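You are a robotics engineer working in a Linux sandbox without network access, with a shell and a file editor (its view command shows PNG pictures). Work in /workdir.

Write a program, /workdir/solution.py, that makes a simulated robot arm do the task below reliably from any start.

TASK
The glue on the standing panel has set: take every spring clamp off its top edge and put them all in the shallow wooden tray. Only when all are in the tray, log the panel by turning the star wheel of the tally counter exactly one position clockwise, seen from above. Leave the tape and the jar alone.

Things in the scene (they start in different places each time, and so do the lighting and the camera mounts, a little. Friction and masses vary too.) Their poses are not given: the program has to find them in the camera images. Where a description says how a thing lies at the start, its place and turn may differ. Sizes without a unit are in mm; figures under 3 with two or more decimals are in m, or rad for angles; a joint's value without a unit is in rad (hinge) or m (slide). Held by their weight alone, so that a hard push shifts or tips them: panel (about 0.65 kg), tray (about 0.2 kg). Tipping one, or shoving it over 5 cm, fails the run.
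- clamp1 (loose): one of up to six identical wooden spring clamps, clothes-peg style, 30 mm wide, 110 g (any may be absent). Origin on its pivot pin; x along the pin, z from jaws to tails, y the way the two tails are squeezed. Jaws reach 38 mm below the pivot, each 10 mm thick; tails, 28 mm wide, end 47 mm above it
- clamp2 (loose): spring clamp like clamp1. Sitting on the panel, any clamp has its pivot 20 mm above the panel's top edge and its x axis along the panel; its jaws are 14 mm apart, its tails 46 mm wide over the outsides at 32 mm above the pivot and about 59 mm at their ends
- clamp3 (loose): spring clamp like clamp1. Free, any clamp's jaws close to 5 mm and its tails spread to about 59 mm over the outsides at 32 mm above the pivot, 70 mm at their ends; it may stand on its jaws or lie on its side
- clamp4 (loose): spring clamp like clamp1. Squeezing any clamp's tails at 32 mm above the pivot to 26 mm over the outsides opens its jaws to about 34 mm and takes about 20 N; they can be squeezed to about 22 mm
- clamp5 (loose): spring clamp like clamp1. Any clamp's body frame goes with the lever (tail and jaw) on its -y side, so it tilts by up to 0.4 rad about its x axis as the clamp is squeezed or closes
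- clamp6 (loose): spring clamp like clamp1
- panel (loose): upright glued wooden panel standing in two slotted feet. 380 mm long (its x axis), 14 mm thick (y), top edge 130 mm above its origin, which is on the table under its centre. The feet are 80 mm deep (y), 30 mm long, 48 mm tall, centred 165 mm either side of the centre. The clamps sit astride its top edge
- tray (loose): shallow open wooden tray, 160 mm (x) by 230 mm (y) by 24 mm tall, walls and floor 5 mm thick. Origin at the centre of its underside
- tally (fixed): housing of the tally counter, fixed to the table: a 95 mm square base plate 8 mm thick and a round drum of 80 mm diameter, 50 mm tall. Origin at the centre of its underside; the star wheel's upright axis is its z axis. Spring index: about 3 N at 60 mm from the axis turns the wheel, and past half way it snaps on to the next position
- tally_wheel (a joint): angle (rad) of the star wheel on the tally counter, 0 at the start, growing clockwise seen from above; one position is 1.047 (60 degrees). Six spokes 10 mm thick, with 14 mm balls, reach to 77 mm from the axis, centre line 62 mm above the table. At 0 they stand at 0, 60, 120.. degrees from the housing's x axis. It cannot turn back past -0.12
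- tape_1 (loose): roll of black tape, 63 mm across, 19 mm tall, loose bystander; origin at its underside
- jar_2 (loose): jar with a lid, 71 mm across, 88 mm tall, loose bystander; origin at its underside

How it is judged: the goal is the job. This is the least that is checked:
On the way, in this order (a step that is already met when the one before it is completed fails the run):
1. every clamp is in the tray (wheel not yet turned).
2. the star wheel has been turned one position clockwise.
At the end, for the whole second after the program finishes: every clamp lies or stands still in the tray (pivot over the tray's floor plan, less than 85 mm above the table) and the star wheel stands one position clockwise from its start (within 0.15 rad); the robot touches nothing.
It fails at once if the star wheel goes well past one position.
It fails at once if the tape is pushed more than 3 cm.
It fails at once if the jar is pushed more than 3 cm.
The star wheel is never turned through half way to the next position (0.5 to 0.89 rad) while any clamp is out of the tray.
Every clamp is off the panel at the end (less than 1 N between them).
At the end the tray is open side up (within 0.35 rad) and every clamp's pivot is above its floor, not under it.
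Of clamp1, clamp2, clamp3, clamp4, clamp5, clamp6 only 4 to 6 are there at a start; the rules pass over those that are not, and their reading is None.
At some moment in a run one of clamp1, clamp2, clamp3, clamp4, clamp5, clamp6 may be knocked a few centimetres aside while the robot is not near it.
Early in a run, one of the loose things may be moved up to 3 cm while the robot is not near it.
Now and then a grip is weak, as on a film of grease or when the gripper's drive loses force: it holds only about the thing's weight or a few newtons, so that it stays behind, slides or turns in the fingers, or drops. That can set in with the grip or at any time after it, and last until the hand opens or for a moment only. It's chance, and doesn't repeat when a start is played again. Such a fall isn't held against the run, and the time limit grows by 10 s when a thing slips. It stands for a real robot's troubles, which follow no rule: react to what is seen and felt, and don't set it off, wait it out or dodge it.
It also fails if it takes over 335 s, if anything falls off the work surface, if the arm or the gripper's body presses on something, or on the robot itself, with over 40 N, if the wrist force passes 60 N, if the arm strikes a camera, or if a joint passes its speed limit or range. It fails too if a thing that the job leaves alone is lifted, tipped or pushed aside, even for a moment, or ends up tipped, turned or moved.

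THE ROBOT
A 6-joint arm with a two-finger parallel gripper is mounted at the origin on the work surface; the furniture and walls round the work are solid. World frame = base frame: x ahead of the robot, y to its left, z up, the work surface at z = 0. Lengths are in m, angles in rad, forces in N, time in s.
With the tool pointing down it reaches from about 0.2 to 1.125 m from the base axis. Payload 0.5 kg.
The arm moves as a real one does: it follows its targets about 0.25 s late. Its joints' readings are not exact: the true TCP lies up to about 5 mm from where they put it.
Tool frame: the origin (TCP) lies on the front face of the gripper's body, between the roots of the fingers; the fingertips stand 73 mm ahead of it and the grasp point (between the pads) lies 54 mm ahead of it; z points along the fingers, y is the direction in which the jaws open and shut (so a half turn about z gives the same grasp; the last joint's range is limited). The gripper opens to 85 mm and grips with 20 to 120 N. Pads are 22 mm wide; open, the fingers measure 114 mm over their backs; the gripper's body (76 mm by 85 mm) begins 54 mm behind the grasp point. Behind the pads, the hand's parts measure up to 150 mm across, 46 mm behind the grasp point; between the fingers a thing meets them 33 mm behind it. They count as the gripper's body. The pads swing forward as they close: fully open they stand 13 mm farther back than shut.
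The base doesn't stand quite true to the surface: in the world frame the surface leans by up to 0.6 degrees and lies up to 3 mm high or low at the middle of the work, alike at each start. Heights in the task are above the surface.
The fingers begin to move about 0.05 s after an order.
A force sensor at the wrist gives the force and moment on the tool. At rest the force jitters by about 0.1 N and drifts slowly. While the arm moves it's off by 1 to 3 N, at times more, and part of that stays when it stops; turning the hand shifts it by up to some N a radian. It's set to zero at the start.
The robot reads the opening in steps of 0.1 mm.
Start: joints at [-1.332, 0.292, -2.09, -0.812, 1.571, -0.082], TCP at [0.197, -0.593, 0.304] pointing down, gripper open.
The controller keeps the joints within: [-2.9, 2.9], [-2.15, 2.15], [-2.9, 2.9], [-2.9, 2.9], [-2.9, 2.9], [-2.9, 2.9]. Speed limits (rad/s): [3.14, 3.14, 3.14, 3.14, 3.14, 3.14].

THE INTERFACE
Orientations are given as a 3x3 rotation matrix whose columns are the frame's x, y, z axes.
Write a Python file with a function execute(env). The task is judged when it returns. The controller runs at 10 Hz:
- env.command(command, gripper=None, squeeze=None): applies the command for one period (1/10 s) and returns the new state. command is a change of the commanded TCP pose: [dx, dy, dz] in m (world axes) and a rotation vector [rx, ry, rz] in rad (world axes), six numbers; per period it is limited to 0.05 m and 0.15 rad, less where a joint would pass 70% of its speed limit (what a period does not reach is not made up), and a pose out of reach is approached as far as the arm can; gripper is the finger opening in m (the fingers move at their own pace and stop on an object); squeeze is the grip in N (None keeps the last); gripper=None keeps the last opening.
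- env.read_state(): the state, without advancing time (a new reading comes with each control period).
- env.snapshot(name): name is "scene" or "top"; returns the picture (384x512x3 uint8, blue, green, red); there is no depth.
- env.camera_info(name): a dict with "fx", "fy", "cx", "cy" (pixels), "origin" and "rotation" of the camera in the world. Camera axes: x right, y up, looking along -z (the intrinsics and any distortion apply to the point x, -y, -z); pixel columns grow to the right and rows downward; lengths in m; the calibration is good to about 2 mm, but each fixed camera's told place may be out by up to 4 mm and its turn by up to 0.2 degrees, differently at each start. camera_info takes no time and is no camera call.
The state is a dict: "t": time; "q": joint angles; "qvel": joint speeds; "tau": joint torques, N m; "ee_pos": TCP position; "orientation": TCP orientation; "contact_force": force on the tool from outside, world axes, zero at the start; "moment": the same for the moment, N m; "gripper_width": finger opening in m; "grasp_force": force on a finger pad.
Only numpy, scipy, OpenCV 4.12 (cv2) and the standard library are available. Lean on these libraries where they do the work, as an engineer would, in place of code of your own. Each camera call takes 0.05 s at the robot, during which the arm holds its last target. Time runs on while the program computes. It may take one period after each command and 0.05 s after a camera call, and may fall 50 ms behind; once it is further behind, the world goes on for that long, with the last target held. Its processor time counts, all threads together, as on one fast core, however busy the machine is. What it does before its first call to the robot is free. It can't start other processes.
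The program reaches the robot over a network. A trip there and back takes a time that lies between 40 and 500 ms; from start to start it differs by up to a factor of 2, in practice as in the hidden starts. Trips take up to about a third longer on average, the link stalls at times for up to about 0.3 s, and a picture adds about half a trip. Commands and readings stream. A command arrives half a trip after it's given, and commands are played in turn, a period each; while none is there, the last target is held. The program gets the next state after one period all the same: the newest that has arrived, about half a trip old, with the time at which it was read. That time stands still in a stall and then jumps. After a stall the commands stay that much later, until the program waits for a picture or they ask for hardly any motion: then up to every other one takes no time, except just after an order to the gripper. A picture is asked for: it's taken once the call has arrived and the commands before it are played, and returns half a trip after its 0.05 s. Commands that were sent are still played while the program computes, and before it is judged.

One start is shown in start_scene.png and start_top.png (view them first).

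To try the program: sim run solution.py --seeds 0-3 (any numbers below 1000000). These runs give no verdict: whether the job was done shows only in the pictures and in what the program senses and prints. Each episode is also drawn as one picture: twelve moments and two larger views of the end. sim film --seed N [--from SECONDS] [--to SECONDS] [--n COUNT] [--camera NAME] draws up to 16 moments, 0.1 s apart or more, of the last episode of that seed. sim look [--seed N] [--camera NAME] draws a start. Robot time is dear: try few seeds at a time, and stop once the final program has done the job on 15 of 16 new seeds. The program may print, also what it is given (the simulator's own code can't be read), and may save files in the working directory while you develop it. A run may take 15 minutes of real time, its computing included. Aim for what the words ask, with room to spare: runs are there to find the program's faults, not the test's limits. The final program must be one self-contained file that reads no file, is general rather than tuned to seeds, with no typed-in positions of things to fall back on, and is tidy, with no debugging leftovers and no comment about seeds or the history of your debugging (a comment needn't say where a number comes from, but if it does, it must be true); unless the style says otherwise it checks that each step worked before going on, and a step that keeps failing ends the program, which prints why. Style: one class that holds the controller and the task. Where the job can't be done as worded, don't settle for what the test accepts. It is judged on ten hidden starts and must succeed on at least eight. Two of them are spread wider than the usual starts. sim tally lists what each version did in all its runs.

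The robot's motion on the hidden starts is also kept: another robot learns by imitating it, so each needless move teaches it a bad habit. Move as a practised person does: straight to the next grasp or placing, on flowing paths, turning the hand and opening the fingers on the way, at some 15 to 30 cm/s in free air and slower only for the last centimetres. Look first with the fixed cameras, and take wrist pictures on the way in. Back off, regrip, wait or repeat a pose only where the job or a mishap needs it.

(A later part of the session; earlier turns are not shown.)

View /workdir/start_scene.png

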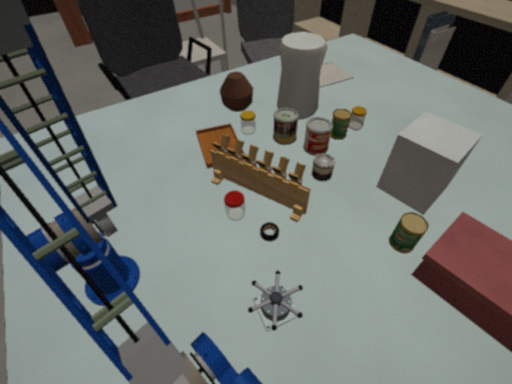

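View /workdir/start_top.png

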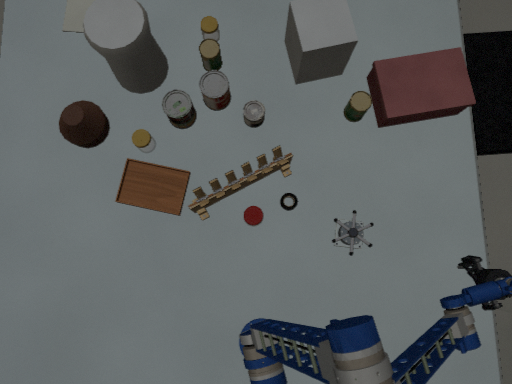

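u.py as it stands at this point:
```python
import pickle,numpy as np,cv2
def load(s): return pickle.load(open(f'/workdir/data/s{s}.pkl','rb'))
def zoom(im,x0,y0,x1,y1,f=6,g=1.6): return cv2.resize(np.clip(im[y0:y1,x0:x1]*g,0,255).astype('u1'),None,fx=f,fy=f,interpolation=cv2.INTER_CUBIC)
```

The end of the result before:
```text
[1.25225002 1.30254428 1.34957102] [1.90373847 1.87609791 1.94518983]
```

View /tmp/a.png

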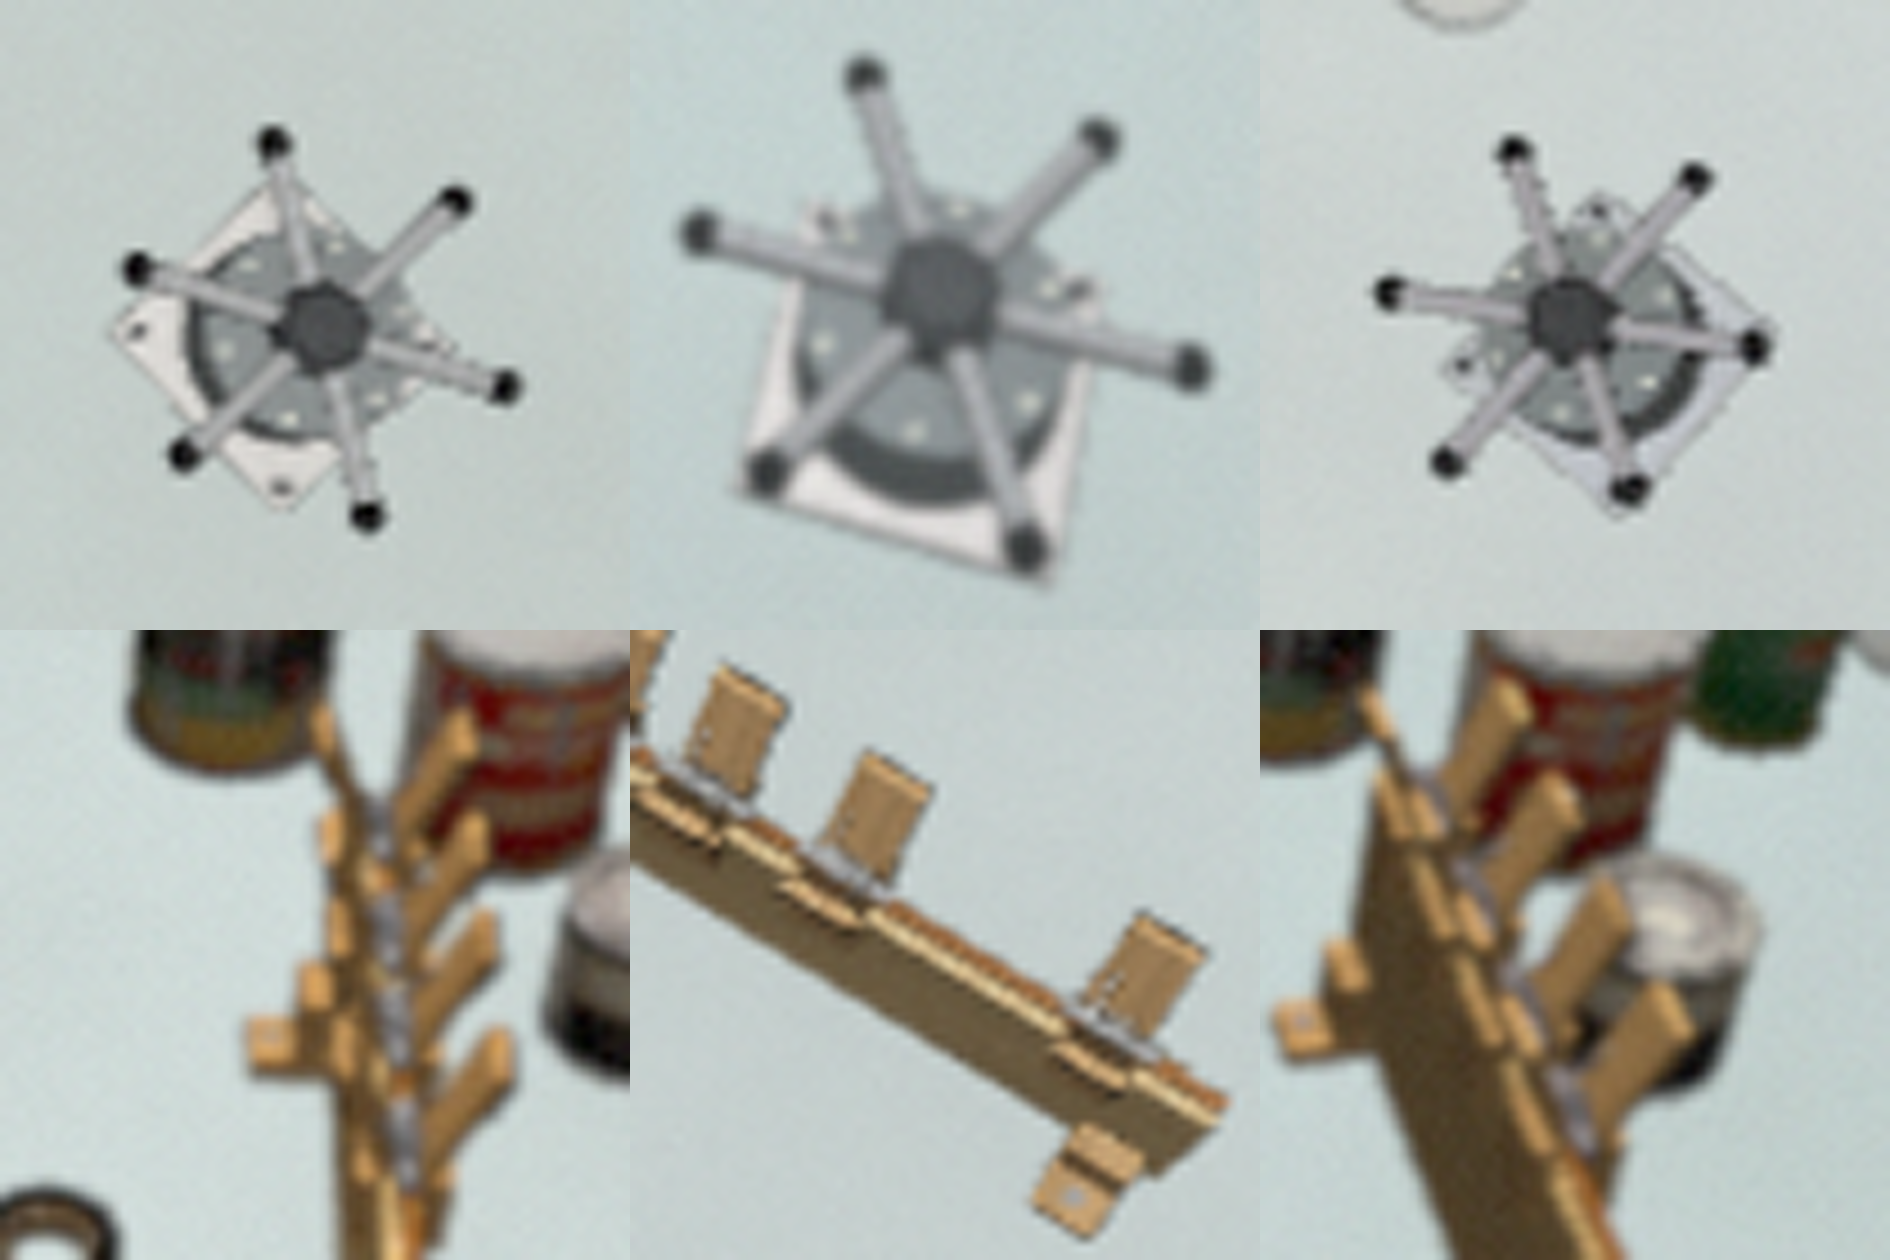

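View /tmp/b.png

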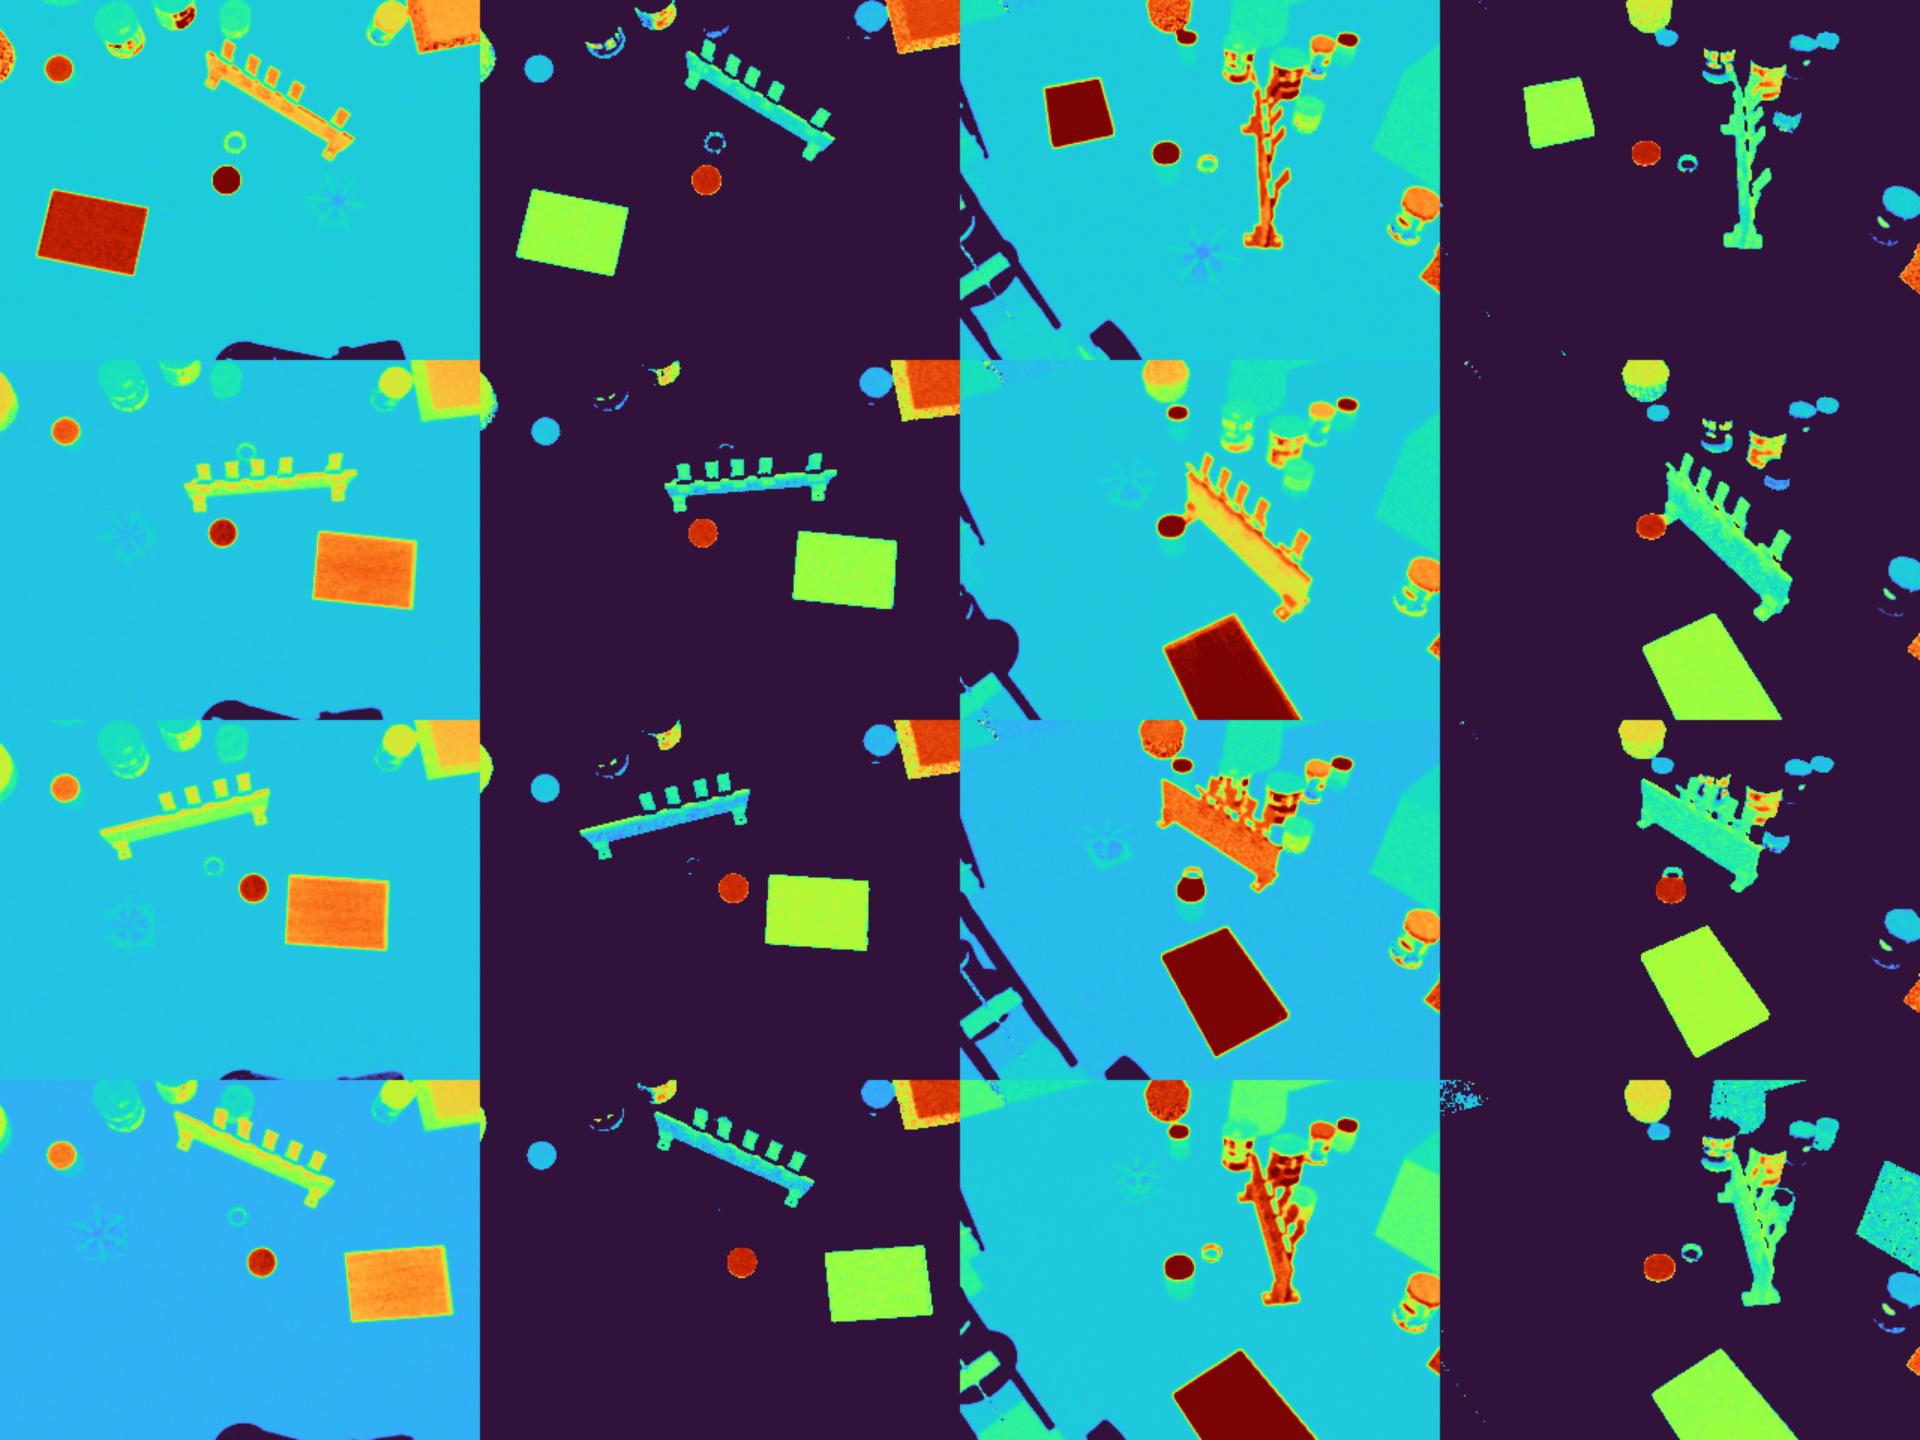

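```bash
cd /workdir; python3 - <<'E'
from u import *
for s in range(20):
  d=load(s);o=''
  for n in('top','scene'):
    im=cv2.GaussianBlur(d[n][0].astype('f4'),(0,0),0.6)
    t=np.median(im[130:330,130:400].reshape(-1,3),0);im=im/t
    B,G,R=cv2.split(im);w=R-B;h=(R-G)/np.maximum(w,.02)
    m=(w/(R+B)>.13)&(h>.15)&(h<.75)
    N,L,st,c=cv2.connectedComponentsWithStats(m.astype('u1'))
    o+=f' | {t.round()}'
    for i in np.argsort(-st[:,4])[1:]:
      if st[i,4]>600 and 110<c[i,0]<390 and c[i,1]>125:
        k=cv2.erode((L==i).astype('u1'),np.ones((3,3)))>0
        f=lambda a:'/'.join('%.2f'%v for v in np.percentile(a[k],[5,50,95]))
        o+=f' [h {f(h)} s {f(w/(R+B))}]'
  print(s,o)
E
```

```text
0  | [126. 128. 122.] [h 0.59/0.61/0.62 s 0.39/0.40/0.42] [h 0.44/0.52/0.57 s 0.23/0.26/0.30] | [171. 172. 161.] [h 0.48/0.55/0.61 s 0.20/0.23/0.32] [h 0.61/0.63/0.66 s 0.29/0.41/0.42]
1  | [120. 125. 116.] [h 0.61/0.63/0.65 s 0.41/0.43/0.45] [h 0.42/0.50/0.55 s 0.23/0.29/0.33] | [158. 168. 162.] [h 0.38/0.45/0.53 s 0.31/0.35/0.43] [h 0.57/0.59/0.61 s 0.54/0.59/0.62]
2  | [128. 129. 122.] [h 0.56/0.58/0.59 s 0.40/0.42/0.43] [h 0.42/0.47/0.52 s 0.23/0.27/0.32] | [164. 166. 157.] [h 0.43/0.50/0.57 s 0.28/0.37/0.45] [h 0.54/0.55/0.57 s 0.49/0.56/0.59]
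3  | [125. 126. 120.] [h 0.57/0.59/0.60 s 0.39/0.40/0.42] [h 0.44/0.49/0.54 s 0.24/0.27/0.31] | [160. 161. 150.] [h 0.44/0.50/0.57 s 0.28/0.35/0.39] [h 0.54/0.56/0.58 s 0.52/0.56/0.59]
4  | [120. 120. 113.] [h 0.58/0.60/0.61 s 0.40/0.41/0.43] [h 0.39/0.47/0.55 s 0.25/0.29/0.33] | [161. 159. 149.] [h 0.41/0.50/0.58 s 0.23/0.27/0.37] [h 0.60/0.62/0.64 s 0.29/0.43/0.45]
5  | [122. 120. 112.] [h 0.56/0.58/0.60 s 0.42/0.43/0.45] [h 0.45/0.50/0.55 s 0.24/0.31/0.36] | [166. 162. 150.] [h 0.55/0.56/0.58 s 0.55/0.58/0.61] [h 0.47/0.50/0.58 s 0.27/0.39/0.44]
6  | [115. 115. 108.] [h 0.58/0.60/0.62 s 0.29/0.32/0.34] [h 0.50/0.54/0.59 s 0.15/0.21/0.25] | [146. 146. 138.] [h 0.55/0.57/0.59 s 0.41/0.49/0.52] [h 0.49/0.54/0.58 s 0.20/0.24/0.34]
7  | [119. 120. 114.] [h 0.58/0.60/0.62 s 0.41/0.43/0.45] [h 0.47/0.52/0.56 s 0.25/0.29/0.34] | [162. 162. 154.] [h 0.51/0.53/0.57 s 0.24/0.29/0.37] [h 0.59/0.61/0.64 s 0.35/0.46/0.48]
8  | [127. 124. 115.] [h 0.58/0.59/0.61 s 0.41/0.42/0.44] [h 0.45/0.51/0.56 s 0.23/0.31/0.36] | [192. 183. 169.] [h 0.60/0.61/0.65 s 0.34/0.43/0.45] [h 0.50/0.55/0.61 s 0.23/0.27/0.39]
9  | [120. 119. 113.] [h 0.56/0.58/0.60 s 0.42/0.44/0.46] [h 0.39/0.46/0.56 s 0.23/0.28/0.32] | [164. 161. 153.] [h 0.54/0.55/0.57 s 0.57/0.59/0.62] [h 0.40/0.45/0.57 s 0.31/0.34/0.43]
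10  | [129. 132. 126.] [h 0.61/0.62/0.64 s 0.30/0.33/0.34] [h 0.48/0.53/0.57 s 0.17/0.21/0.26] | [166. 173. 167.] [h 0.48/0.52/0.57 s 0.21/0.26/0.33] [h 0.62/0.63/0.66 s 0.27/0.38/0.40]
11  | [123. 124. 118.] [h 0.57/0.58/0.60 s 0.40/0.42/0.44] [h 0.41/0.48/0.55 s 0.24/0.28/0.33] | [148. 149. 142.] [h 0.54/0.55/0.57 s 0.56/0.58/0.61] [h 0.41/0.52/0.58 s 0.29/0.37/0.44]
12  | [118. 119. 113.] [h 0.58/0.60/0.62 s 0.41/0.43/0.45] [h 0.37/0.44/0.54 s 0.24/0.28/0.33] | [165. 165. 156.] [h 0.38/0.47/0.56 s 0.15/0.26/0.40] [h 0.57/0.61/0.68 s 0.22/0.46/0.58]
13  | [122. 122. 115.] [h 0.60/0.62/0.64 s 0.31/0.35/0.36] [h 0.49/0.53/0.60 s 0.15/0.18/0.26] | [142. 140. 131.] [h 0.47/0.51/0.58 s 0.31/0.37/0.44] [h 0.55/0.57/0.60 s 0.52/0.60/0.64]
14  | [131. 132. 127.] [h 0.57/0.59/0.60 s 0.40/0.41/0.43] [h 0.44/0.48/0.52 s 0.22/0.25/0.30] | [165. 165. 154.] [h 0.60/0.62/0.65 s 0.29/0.40/0.44] [h 0.47/0.51/0.55 s 0.20/0.23/0.32]
15  | [123. 122. 116.] [h 0.61/0.63/0.65 s 0.28/0.32/0.33] [h 0.48/0.51/0.60 s 0.14/0.21/0.26] | [164. 162. 151.] [h 0.56/0.58/0.60 s 0.54/0.56/0.59] [h 0.46/0.49/0.55 s 0.26/0.36/0.40]
16  | [131. 131. 123.] [h 0.59/0.61/0.62 s 0.40/0.41/0.43] [h 0.40/0.46/0.52 s 0.23/0.28/0.33] | [165. 161. 151.] [h 0.41/0.47/0.54 s 0.29/0.36/0.45] [h 0.58/0.59/0.61 s 0.54/0.56/0.59]
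17  | [118. 114. 106.] [h 0.59/0.61/0.63 s 0.28/0.32/0.33] [h 0.46/0.52/0.59 s 0.16/0.19/0.26] | [172. 176. 164.] [h 0.56/0.57/0.59 s 0.51/0.53/0.56] [h 0.48/0.53/0.60 s 0.25/0.39/0.45]
18  | [119. 122. 117.] [h 0.57/0.58/0.60 s 0.40/0.42/0.43] [h 0.45/0.51/0.56 s 0.24/0.27/0.31] | [174. 179. 174.] [h 0.45/0.52/0.59 s 0.23/0.27/0.35] [h 0.57/0.59/0.61 s 0.36/0.46/0.48]
19  | [123. 122. 115.] [h 0.57/0.59/0.60 s 0.41/0.43/0.45] [h 0.41/0.51/0.58 s 0.17/0.22/0.29] | [151. 151. 139.] [h 0.55/0.56/0.58 s 0.58/0.60/0.63] [h 0.39/0.51/0.56 s 0.32/0.38/0.45]
```

```bash
cd /workdir; cat > geo.py <<'E'
from types import SimpleNamespace

import cv2
import numpy as np
from scipy.spatial.transform import Rotation

FINE = 3
PANEL_TOP = 0.130
PIVOT_ON_PANEL = 0.150

def rot(axis, angle):
    return Rotation.from_euler(axis, angle).as_matrix()

def rot_z(a):
    c, s = np.cos(a), np.sin(a)
    return np.array([[c, -s, 0], [s, c, 0], [0, 0, 1.0]])

def box(xs, ys, zs):
    return np.array([(x, y, z) for x in xs for y in ys for z in zs]) / 1000.0

def placed(points, pose):
    return points @ rot_z(pose[2]).T + (pose[0], pose[1], 0.0)

def clamp_shape(opening):
    jaw = box((-15, 15), (7, 17), (-38, -2))
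    tail = np.array([(x, y, z) for x in (-14, 14) for y, z in ((2, 4), (9, 1), (23, 48), (30, 45))]) / 1000.0
    lever = np.array([jaw, tail]) @ rot("x", opening).T
    return np.concatenate([lever, lever * (1, -1, 1)])

PANEL = np.array([box((-190, 190), (-7, 7), (5, 130))]
    + [box((x - 15, x + 15), ys, zs) for x in (-165, 165) for ys, zs in (((-40, 40), (0, 12)), ((-19, 19), (0, 48)))])
TRAY = np.array([box((-80, 80), (-115, 115), (0, 24))])
SEATED = clamp_shape(0.0) + (0, 0, PIVOT_ON_PANEL)

def project(view, points):
    p = (points - view.origin) @ view.rotation
    return np.stack([view.cx - view.fx * p[..., 0] / p[..., 2], view.cy + view.fy * p[..., 1] / p[..., 2]], -1)

def unproject(view, pixels, z):
    pixels = np.asarray(pixels, float)
    ray = np.stack([(pixels[..., 0] - view.cx) / view.fx, (view.cy - pixels[..., 1]) / view.fy, -np.ones(pixels.shape[:-1])], -1) @ view.rotation.T
    return view.origin + ray * ((z - view.origin[2]) / ray[..., 2:])

def make_view(img, info):
    v = SimpleNamespace(**info)
    im = cv2.GaussianBlur(img.astype(np.float32), (0, 0), 0.6)
    v.white = np.median(im[130:330:4,130:400:4].reshape(-1,3),0)
    v.image = im / v.white
    b, g, r = cv2.split(v.image)
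    v.hue = (r - g) / np.maximum(r - b, 0.02)
    v.sat = (r - b) / (r + b + 0.02)
    warm = r - b
    v.wood = (v.sat > 0.1) & (v.hue > 0.3) & (v.hue < 0.72) & (warm>0.08)
    cover = np.clip(v.sat / np.maximum(cv2.dilate(v.sat*v.wood, np.ones((3,3))),.15) * 1.25,0,1) * ((v.hue>.25)&(v.hue<.75))
    v.vote = cv2.resize((2*cover-1).astype(np.float32), None, fx=FINE, fy=FINE)
    return v

def silhouette(view, parts, scale=1):
    px = (project(view, parts) + 0.5) * scale - 0.5
    size = np.array([512, 384]) * scale
    lo = np.clip(px.min((0, 1)).astype(int), 0, size - 1)
    hi = np.clip(px.max((0, 1)).astype(int) + 2, lo + 1, size)
    mask = np.zeros((hi - lo)[::-1], np.uint8)
    for corners in np.round((px - lo) * 16).astype(np.int32):
        cv2.fillConvexPoly(mask, cv2.convexHull(corners), 1, shift=4)
    return np.s_[lo[1]:hi[1], lo[0]:hi[0]], mask

def support(view, parts, vote=None):
    roi, mask = silhouette(view, parts, FINE)
    vote = view.vote if vote is None else vote
    n=cv2.countNonZero(mask)
    return cv2.mean(vote[roi], mask)[0] * n / FINE**2, n/FINE**2

def climb(score, x, steps, rounds=4):
    x, steps = np.array(x, float), np.array(steps, float)
    best = score(x)
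    for _ in range(rounds):
        for _ in range(12):
            before = best
            for d in np.diag(steps):
                for trial in (x + d, x - d):
                    s = score(trial)
                    if s > best:
                        x, best = trial, s
                        break
            if best == before:
                break
        steps /= 2
    return x, best
def rect_pose(view, mask, z):
    pts = unproject(view, np.argwhere(mask)[:, ::-1], z)[:, :2].astype(np.float32)
    (x, y), (w, h), a = cv2.minAreaRect(pts)
    return np.array([x, y, np.radians(a) + (np.pi / 2 if h > w else 0)]), max(w, h), min(w, h)
def blobs(mask, least):
    n, lab, st, _ = cv2.connectedComponentsWithStats(mask.astype(np.uint8))
    return [lab == i for i in range(1, n) if st[i, 4] >= least]
def fit(view, shape, pose, step=0.008, arm=0.15):
    p,s=climb(lambda p: support(view, placed(shape, p))[0], pose, (step, step, step/arm), 5)
    return p, s/support(view, placed(shape, p))[1]
def find_tray(v):
    core = cv2.morphologyEx(v.wood.astype(np.uint8), cv2.MORPH_OPEN, cv2.getStructuringElement(cv2.MORPH_ELLIPSE, (31, 31)))
    r = [rect_pose(v, m, 0.02) for m in blobs(core, 1500)]
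    pose = min(r, key=lambda k: abs(k[1] - .23) + abs(k[2] - .16))[0]
    return fit(v, TRAY, pose + (0, 0, np.pi / 2))
def find_panel(v, tray):
    m = v.wood.copy()
    roi, s = silhouette(v, placed(TRAY*1.04, tray)); m[roi] &= s == 0
    r = [rect_pose(v, k, 0.07) for k in blobs(m, 500)]
    pose = min(r, key=lambda k: abs(k[1] - .39) + abs(k[2] - .09))[0]
    return fit(v, PANEL, pose)
def find_seated(v, panel):
    ss = np.arange(-0.19, 0.1901, 0.001)
    tails = np.array([(x, sg*(0.0055 + 0.021 * f), PIVOT_ON_PANEL + 0.0025 + 0.044 * f) for x in np.linspace(-.013,.013,14) for sg in (-1,1) for f in (.55,.7,.85,.95)])
    px = project(v, placed(tails + ss[:, None, None] * (1, 0, 0), panel))
    roi, s = silhouette(v, placed(PANEL, panel), FINE)
    free = np.ones(v.vote.shape, np.uint8); free[roi] = 1 - cv2.dilate(s, np.ones((5,5)))
    px = ((px + .5) * FINE - .5).astype(np.float32)
    w = cv2.remap(free, px, None, cv2.INTER_NEAREST)
    prof = (cv2.remap(v.vote, px, None, cv2.INTER_LINEAR) * w).sum(1) / np.maximum(w.sum(1), 10)
    out = []; p = prof.copy()
    while p.max() > 0.3:
        i = p.argmax(); near = abs(ss - ss[i]) < .008
        ww = np.maximum(prof[near] - prof[i] + .25, 0)
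        c = ss[near] @ ww / ww.sum()
        out.append((c, prof[i])); p[abs(ss - c) < .029] = -1
    return sorted(out)
E
python3 - <<'E'
from u import *
from geo import *
import time
np.set_printoptions(precision=1,suppress=True,linewidth=200)
T=[]
for s in range(20):
  d=load(s);t=time.time();v=make_view(d['top'][0],d['top_info']);t1=time.time()-t;w=make_view(d['scene'][0],d['scene_info'])
  tr,q=find_tray(v);p,q2=find_panel(v,tr);c=find_seated(v,p)
  sh=np.concatenate([PANEL]+[SEATED+(k[0],0,0) for k in c])
  p,q2=fit(v,sh,p,.002);p2,q3=fit(w,sh,p);tr2,q4=fit(w,TRAY,tr)
  print(s,'%.2f %.2f'%(t1,time.time()-t),'tray',tr*(1e3,1e3,57.3),(tr2-tr)*(1e3,1e3,57.3),'panel',p*(1e3,1e3,57.3),(p2-p)*(1e3,1e3,57.3),np.array([q,q2,q3,q4])*10,np.array(c)[:,0]*1e3,'%.2f'%np.array(c)[:,1].min())
  if s in(2,5,15):
    r=[]
    for vv,n,pp in((v,'top',p),(w,'scene',p2)):
      px=project(vv,placed(sh,pp));x0,y0=(px.mean((0,1))-(75,55)).astype(int)
      z=zoom(d[n][0],x0,y0,x0+150,y0+120,6)
      for k in px: cv2.polylines(z,[cv2.convexHull((((k-(x0,y0))+.5)*6-.5).astype('i4'))],1,(0,0,255))
      r.append(z)
    T.append(np.hstack(r))
cv2.imwrite('/tmp/a.png',np.vstack(T))
E
```

View /tmp/a.png

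```text
0 0.02 0.10 tray [387.8 179.  186.5] [-2.   8.  -0.8] panel [569.8 -34.9  87.9] [-1.5  2.5 -0.2] [9.4 6.2 7.4 8.1] [-144.9  -85.1  -32.1   25.9   84.1  140.8] 0.80
1 0.01 0.10 tray [508.2 317.  177. ] [ 6.  -1.5  0.2] panel [588.7 -69.   98.4] [ 5.  -4.  -0.4] [9.2 6.  7.6 8.5] [-138.5  -85.6  -30.5   29.1   86.9  141.5] 0.62
2 0.01 0.09 tray [334.6 345.6 167.3] [-4.  7.  0.] panel [617.6 -92.6  56. ] [-5.   3.5  0.2] [9.3 6.8 6.2 8.7] [-139.9  -29.    30.5   80.1  142.2] 0.83
3 0.01 0.08 tray [534.5 125.6 170.6] [ 0.   4.  -0.8] panel [ 656.8 -102.7   71.4] [ 2.5  6.  -0.6] [9.2 7.  7.7 8.3] [-24.7  28.3  85.9 141.7] 0.86
4 0.01 0.09 tray [467.6 369.9 170.7] [ 0. -1.  0.] panel [624.  117.8  84.6] [ 2.  -0.5  0. ] [9.2 6.3 7.6 8.8] [-139.3  -26.2   26.    80.   139. ] 0.86
5 0.01 0.09 tray [ 374.5 -202.3  167.1] [0.5 0.  0. ] panel [691.8 -63.9  84.2] [3. 5. 0.] [9.2 6.9 8.5 9. ] [-31.1  31.8  76.3 138.1] 0.83
6 0.01 0.10 tray [ 376.9 -303.5  175.3] [3.5 5.  0. ] panel [563.1 -75.2  95.9] [ 5.5  7.  -0.2] [9.4 6.  7.6 9.3] [-137.   -31.7   28.5   82.5  142.7] 0.76
7 0.01 0.09 tray [508.  169.1 189.5] [ 3.5  7.5 -1.3] panel [671.6  65.3  90.3] [ 6.   4.  -0.8] [9.2 6.9 8.4 7.9] [-141.7  -82.8  -32.4   26.2   83.6  138.7] 0.73
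8 0.01 0.10 tray [ 507.3 -255.7  176.3] [3. 0. 0.] panel [540.1  73.   99.8] [5. 3. 0.] [9.2 6.4 7.7 9. ] [-143.8  -84.5  -31.8   24.7   83.4  138.4] 0.70
9 0.01 0.09 tray [ 496.1 -211.8  191.9] [-4.   4.   0.8] panel [588.2  47.4 106.1] [-4.5  6.   0. ] [9.2 6.5 7.8 8.8] [-138.7  -83.4  -26.7   30.8  141.9] 0.80
10 0.01 0.08 tray [443.4 322.7 189.7] [ 3.5  6.5 -1. ] panel [625.8 -22.7  82.2] [6. 5. 0.] [9.4 6.4 8.2 9.1] [-139.2  -83.4  -26.6   24.9   83.6  139.2] 0.85
11 0.01 0.09 tray [ 319.6 -283.3  169.4] [ 2.   0.  -0.2] panel [646.3 -47.7  63.3] [2.5 0.5 0.2] [9.2 6.9 7.  9. ] [-141.5  -84.    80.5  143.4] 0.82
12 0.01 0.09 tray [371.3 366.2 168.7] [-1. -6.  0.] panel [585.5 147.1 104.9] [ 1.  -1.  -0.8] [9.2 6.4 7.6 8.3] [-143.   -81.6  -25.4   30.7   81.2] 0.70
13 0.01 0.08 tray [454.1 394.1 165.8] [-4.  2.  0.] panel [652.9 -82.7  68.8] [-4.5  1.  -0.8] [9.4 7.2 7.5 8.5] [-88.8  30.5  80.  139.1] 0.85
14 0.01 0.09 tray [ 500.7 -332.   186.3] [ 0.  -1.5  0.4] panel [614.1 -16.9 103.4] [ 5.   2.  -0.8] [9.1 6.5 8.  9.2] [-84.1 -26.3  23.   79.  140.8] 0.85
15 0.01 0.08 tray [ 423.5 -216.5  175.7] [-1.5 -5.   0. ] panel [633.6 123.1 103.9] [ 2.   0.  -0.8] [9.4 6.6 8.2 8.8] [-137.8  -87.3  -25.8   29.2] 0.85
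16 0.01 0.09 tray [424.  294.9 190.2] [6. 8. 0.] panel [609.1 -54.5  89.1] [ 6.   8.5 -0.8] [9.3 6.5 7.5 8.4] [-139.4  -87.3  -30.    27.1   84.8  142.6] 0.52
17 0.01 0.10 tray [ 374.4 -358.7  183.1] [5.  0.5 0.2] panel [668.2 -31.5  64.3] [6.  2.5 0. ] [9.3 7.3 7.2 9. ] [-137.6  -84.7  -29.9   31.6   82.8] 0.84
18 0.01 0.09 tray [ 578.1 -193.9  182. ] [ 0.5 -5.5 -0.4] panel [580.  131.  108.7] [ 4.  -2.  -0.8] [9.1 6.1 7.7 8.9] [-136.1  -82.   -26.6   25.4   84.7  143. ] 0.80
19 0.01 0.10 tray [ 369.5 -342.6  181.5] [-6.5 -6.  -0.4] panel [527.8  67.   79.4] [-6.  -4.5 -0.4] [9.2 6.5 6.6 9. ] [-86.4 -32.7  26.5  83.7 141. ] 0.79
```

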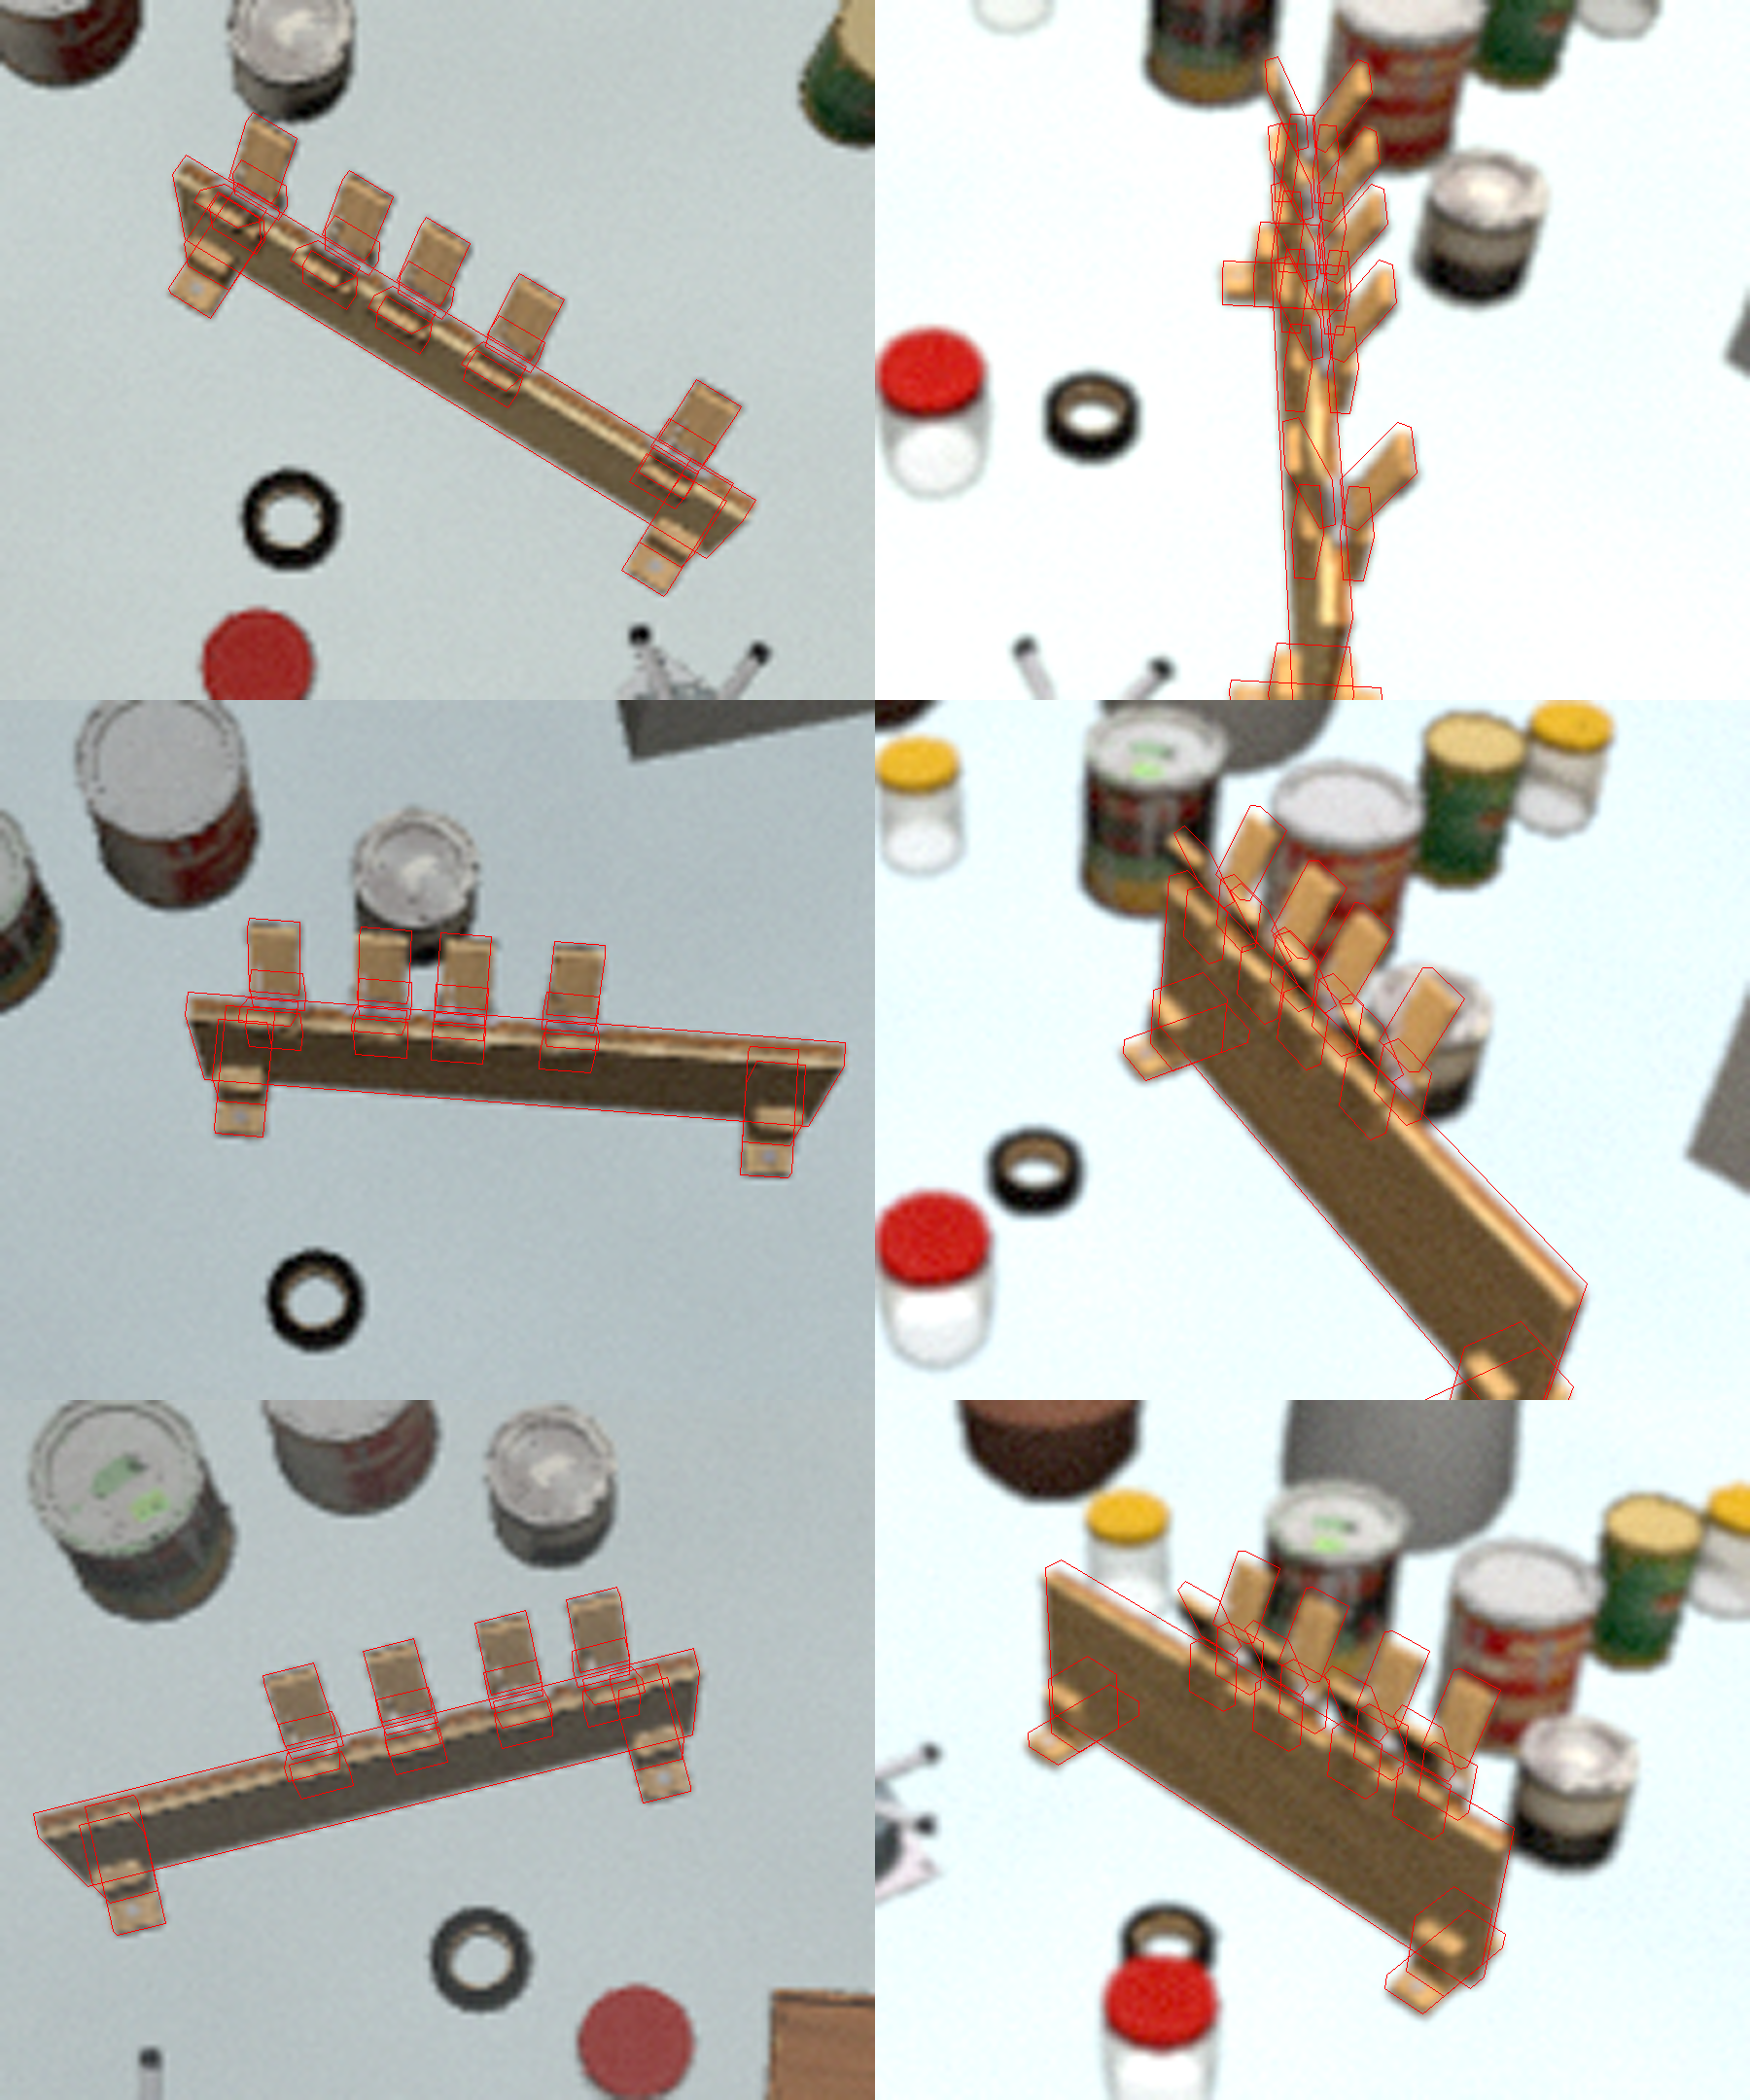

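```bash
cd /workdir; sed -i 's/(-7, 7), (5, 130)/(-7, 7), (10, 130)/' geo.py
cat >> geo.py <<'E'
def find_wheel(v):
    gray = v.image.mean(2)
    dark = cv2.morphologyEx(gray, cv2.MORPH_BLACKHAT, np.ones((9, 9)))
    dark = cv2.GaussianBlur(dark,(0,0),.8)
    step=.003
    grid = np.stack(np.meshgrid(np.arange(.1, 1.0, step), np.arange(-.7, .7, step), [.062], indexing="ij"), -1)[:, :, 0]
    plan = cv2.remap(dark, project(v, grid).astype(np.float32), None, cv2.INTER_LINEAR)
    best=(-9,)
    n=26;H,W=plan.shape
    def at(r,a):
        i,j=np.round(r/step*np.array([np.cos(a),np.sin(a)])).astype(int)+n
        return plan[i:H-2*n+i,j:W-2*n+j]
    for a in np.arange(0,np.pi/3,np.pi/60):
        A=a+np.arange(6)*np.pi/3
        s=np.min([at(.07,k) for k in A],0)-np.mean([at(.07,k+np.pi/6) for k in A],0)
        i=np.unravel_index(s.argmax(),s.shape)
        if s[i]>best[0]: best=(s[i],np.array([*grid[i[0]+n,i[1]+n,:2],a]))
    return best
def fit_wheel(v,p):
    gray = v.image.mean(2)
    dark = cv2.GaussianBlur(cv2.morphologyEx(gray, cv2.MORPH_BLACKHAT, np.ones((9, 9))),(0,0),1)
    from scipy.ndimage import map_coordinates
    A=np.arange(6)*np.pi/3
    def sc(p):
        px=project(v,placed(np.c_[p[3]*np.cos(A),p[3]*np.sin(A),np.full(6,.062)],p))
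        return map_coordinates(dark,px.T[::-1],order=1).mean()
    return climb(sc,[*p[:3],.07],(.004,.004,.05,.002))
E
python3 - <<'E'
from u import *
from geo import *
import time
np.set_printoptions(precision=1,suppress=True,linewidth=200)
for s in range(20):
  d=load(s);v=make_view(d['top'][0],d['top_info']);w=make_view(d['scene'][0],d['scene_info']);t=time.time()
  q,p=find_wheel(v);p,q1=fit_wheel(v,p);p2,q2=fit_wheel(w,p);k=(1e3,1e3,57.3,1e3)
  print(s,'%.2f q %.2f %.2f %.2f'%(time.time()-t,q,q1,q2),p*k,(p2-p)*k)
E
cat > rec.py <<'E'

import pickle as _pk, hashlib as _h
class _Rec:
    def __init__(s, env): s.e=env; s.log=[]; s.pics=[]
    def command(s,c,gripper=None,squeeze=None):
        st=s.e.command(c,gripper=gripper,squeeze=squeeze); s.log.append((np.array(c),gripper,squeeze,st)); return st
    def read_state(s): return s.e.read_state()
    def camera_info(s,n): return s.e.camera_info(n)
    def snapshot(s,n):
        im=s.e.snapshot(n); s.pics.append((n,s.e.read_state(),im)); return im
_execute=execute
def execute(env):
    r=_Rec(env)
    try: _execute(r)
    finally:
        info={n:env.camera_info(n) for n in('top','scene')}
        h=_h.md5(repr(info['top']).encode()).hexdigest()[:6]
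        _pk.dump(dict(log=r.log,pics=r.pics,info=info),open('/workdir/data/run_%s.pkl'%h,'wb')); print('REC',h)
E
cat > exp1.py <<'E'
class R:
    def __init__(s,env):
        s.env=env; s.st=env.read_state(); s.p=s.st['ee_pos'].copy(); s.R=s.st['orientation'].copy(); s.yaw=np.arctan2(s.R[1,0],s.R[0,0])
    def step(s,p,yaw,g=None,sq=None):
        Rn=rot_z(yaw)@np.diag([1,-1,-1.])
        s.st=s.env.command(np.r_[p-s.p,Rotation.from_matrix(Rn@s.R.T).as_rotvec()],gripper=g,squeeze=sq); s.p=np.array(p);s.R=Rn;s.yaw=yaw
    def go(s,p,yaw=None,v=.2,g=None):
        p=np.array(p)+(0,0,.054);y0=s.yaw;p0=s.p
        yaw=y0 if yaw is None else y0+(yaw-y0+np.pi/2)%np.pi-np.pi/2
        if abs(np.arctan2(p[1],p[0])-yaw)>2.5: yaw+=np.pi*np.sign(np.arctan2(p[1],p[0])-yaw)
        n=int(max(np.linalg.norm(p-p0)/v,abs(yaw-y0)/.8)*10)+2
        for i in range(1,n+1):
            u=i/n;u=u*u*(3-2*u); s.step(p0+(p-p0)*u,y0+(yaw-y0)*u,g)
    def wait(s,n,g=None,sq=None):
        for i in range(n): s.step(s.p,s.yaw,g,sq)
    def look(s): return [make_view(s.env.snapshot(n),s.env.camera_info(n)) for n in('top','scene')]
def execute(env):
    r=R(env);v,w=r.look()
    tr,q=find_tray(v);p,q2=find_panel(v,tr);c=find_seated(v,p)
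    sh=np.concatenate([PANEL]+[SEATED+(k[0],0,0) for k in c])
    p,q2=fit(v,sh,p,.002);p=(p+fit(w,sh,p)[0])/2;tr=(tr+fit(w,TRAY,tr)[0])/2
    wh=fit_wheel(v,find_wheel(v)[1])[0];wh=(wh+fit_wheel(w,wh)[0])/2
    print(p,tr,wh)
    cs=sorted([placed(np.array([k[0],0,.182]),p) for k in c],key=lambda k:np.linalg.norm(k[:2]-tr[:2]))
    slots=[(x,y) for y in(-.052,.052) for x in(-.042,0,.042)]
    for i,(c,sl) in enumerate(zip(cs,slots)):
        r.go(c+(0,0,.06),p[2],g=.085);r.look();r.go(c,v=.08);r.wait(3);r.wait(12,0.0,[30,40,25,30,60,30][i]);r.look()
        r.go(c+(0,0,.1),v=.1)
        t=placed(np.array([*sl,.077]),tr)
        r.go(t+(0,0,.15),tr[2]);r.go(t+(0,0,.015));r.wait(5);r.look()
        f0=r.st['contact_force'][2]
        if i in (0,3):
            for k in range(35):
                r.step(r.p-(0,0,.001),r.yaw)
                if r.st['contact_force'][2]-f0>6:break
            r.wait(4);print('touch',r.st['ee_pos'],r.p,r.st['contact_force'][2]-f0)
        else: r.go(t+(0,0,.003),v=.03);r.wait(3)
        if i<3: r.wait(10,.08)
        else:
            for k in range(8): r.wait(1,.024+.007*(k+1))
            r.wait(2)
        r.look()
        r.go(t+(0,0,.16))
    a=wh[2]+np.pi/6
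    a=max(a+np.arange(6)*np.pi/3,key=lambda a:-np.cos(a-.5))
    P=lambda a,z:np.array([wh[0]+.063*np.cos(a),wh[1]+.063*np.sin(a),z])
    r.go(P(a,.237),a-.55,g=0.);r.go(P(a,.068),v=.12);r.wait(3);r.look()
    for k in range(22): r.step(P(a-.05*(k+1),.068+.054),r.yaw)
    r.wait(5);r.look();r.go(P(a-1.1,.2));r.look()
E
cat geo.py exp1.py rec.py > dev.py; sim run dev.py --seeds 0
```

```text
0 0.06 q 0.53 0.56 0.52 [ 404.5 -342.    12.    70.5] [-4.   0.   0.   0.5]
1 0.05 q 0.56 0.58 0.57 [ 377.  -220.    15.4   69.8] [ 3.5 -6.5  0.   1. ]
2 0.05 q 0.54 0.53 0.54 [ 385.  -217.5   19.6   69.5] [-5.  0.  0.  1.]
3 0.06 q 0.50 0.53 0.49 [ 464.5 -149.    27.4   70.5] [ 0.   2.  -0.4  0.8]
4 0.07 q 0.48 0.55 0.52 [ 429.5 -302.     7.1   70. ] [ 0.5 -7.   0.   0. ]
5 0.07 q 0.51 0.52 0.36 [413.5 385.   57.4  70. ] [-4.   0.  -0.7 -0.5]
6 0.06 q 0.44 0.44 0.33 [441.  246.   39.7  70. ] [ 4.   8.   0.  -0.5]
7 0.07 q 0.48 0.54 0.51 [ 383.5 -260.    22.4   70. ] [-0.5 -1.5 -0.7  0.5]
8 0.07 q 0.53 0.55 0.32 [335.  303.   49.6  70.5] [ 4.  -0.5  0.  -1.3]
9 0.06 q 0.52 0.54 0.39 [397.5 306.   19.6  70.2] [-5.5  4.   0.4  0.5]
10 0.06 q 0.47 0.49 0.56 [ 381.  -310.5   31.6   69.2] [2.  0.  0.  1.8]
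11 0.07 q 0.54 0.55 0.37 [548.  251.5  39.4  70.5] [ 1.5  0.5  0.7 -1. ]
12 0.07 q 0.54 0.56 0.60 [ 352.5 -288.     5.3   70. ] [-1.  -6.   0.   0.3]
13 0.07 q 0.46 0.47 0.58 [ 482.  -312.5   15.1   70.2] [-8.  -2.5  0.7  0.3]
14 0.06 q 0.54 0.53 0.29 [572.  359.   19.6  71. ] [ 2.   2.   1.8 -1. ]
15 0.06 q 0.39 0.42 0.37 [395.  253.    1.6  70. ] [-2.  -6.  -1.1  0. ]
16 0.06 q 0.52 0.53 0.51 [ 374.  -221.     6.    69.8] [3.5 4.  0.4 0.5]
17 0.06 q 0.42 0.46 0.35 [496.5 315.    8.3  70. ] [4. 2. 0. 1.]
18 0.04 q 0.53 0.54 0.34 [396.  281.   29.6  70.5] [ 0.  -6.5  0.  -0.5]
19 0.04 q 0.43 0.45 0.35 [474.5 364.   48.7  70.2] [-8.5 -8.  -0.4 -1.3]
seed 0: ran (93.38 s, 0.07 s of it while the program computed)
  peaks (forces smoothed over 0.04 s; joint_speed as a share of its limit): {'wrist_N': 28.65, 'joint_speed': 0.5}
  printed:
    [ 0.56854298 -0.0339936   1.53431261] [0.38679607 0.18303647 3.24848809] [ 0.4025     -0.34225     0.20631451  0.070875  ]
    touch [0.42458058 0.23959354 0.13783469] [0.42300836 0.23922072 0.133     ] 21.756235803735127
    touch [0.436273   0.1355842  0.13813081] [0.43410433 0.13581434 0.133     ] 23.99296419957523
    REC 625717
seed 0 drawn, picture: /workdir/pics/film_21_0.png
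1 run
```

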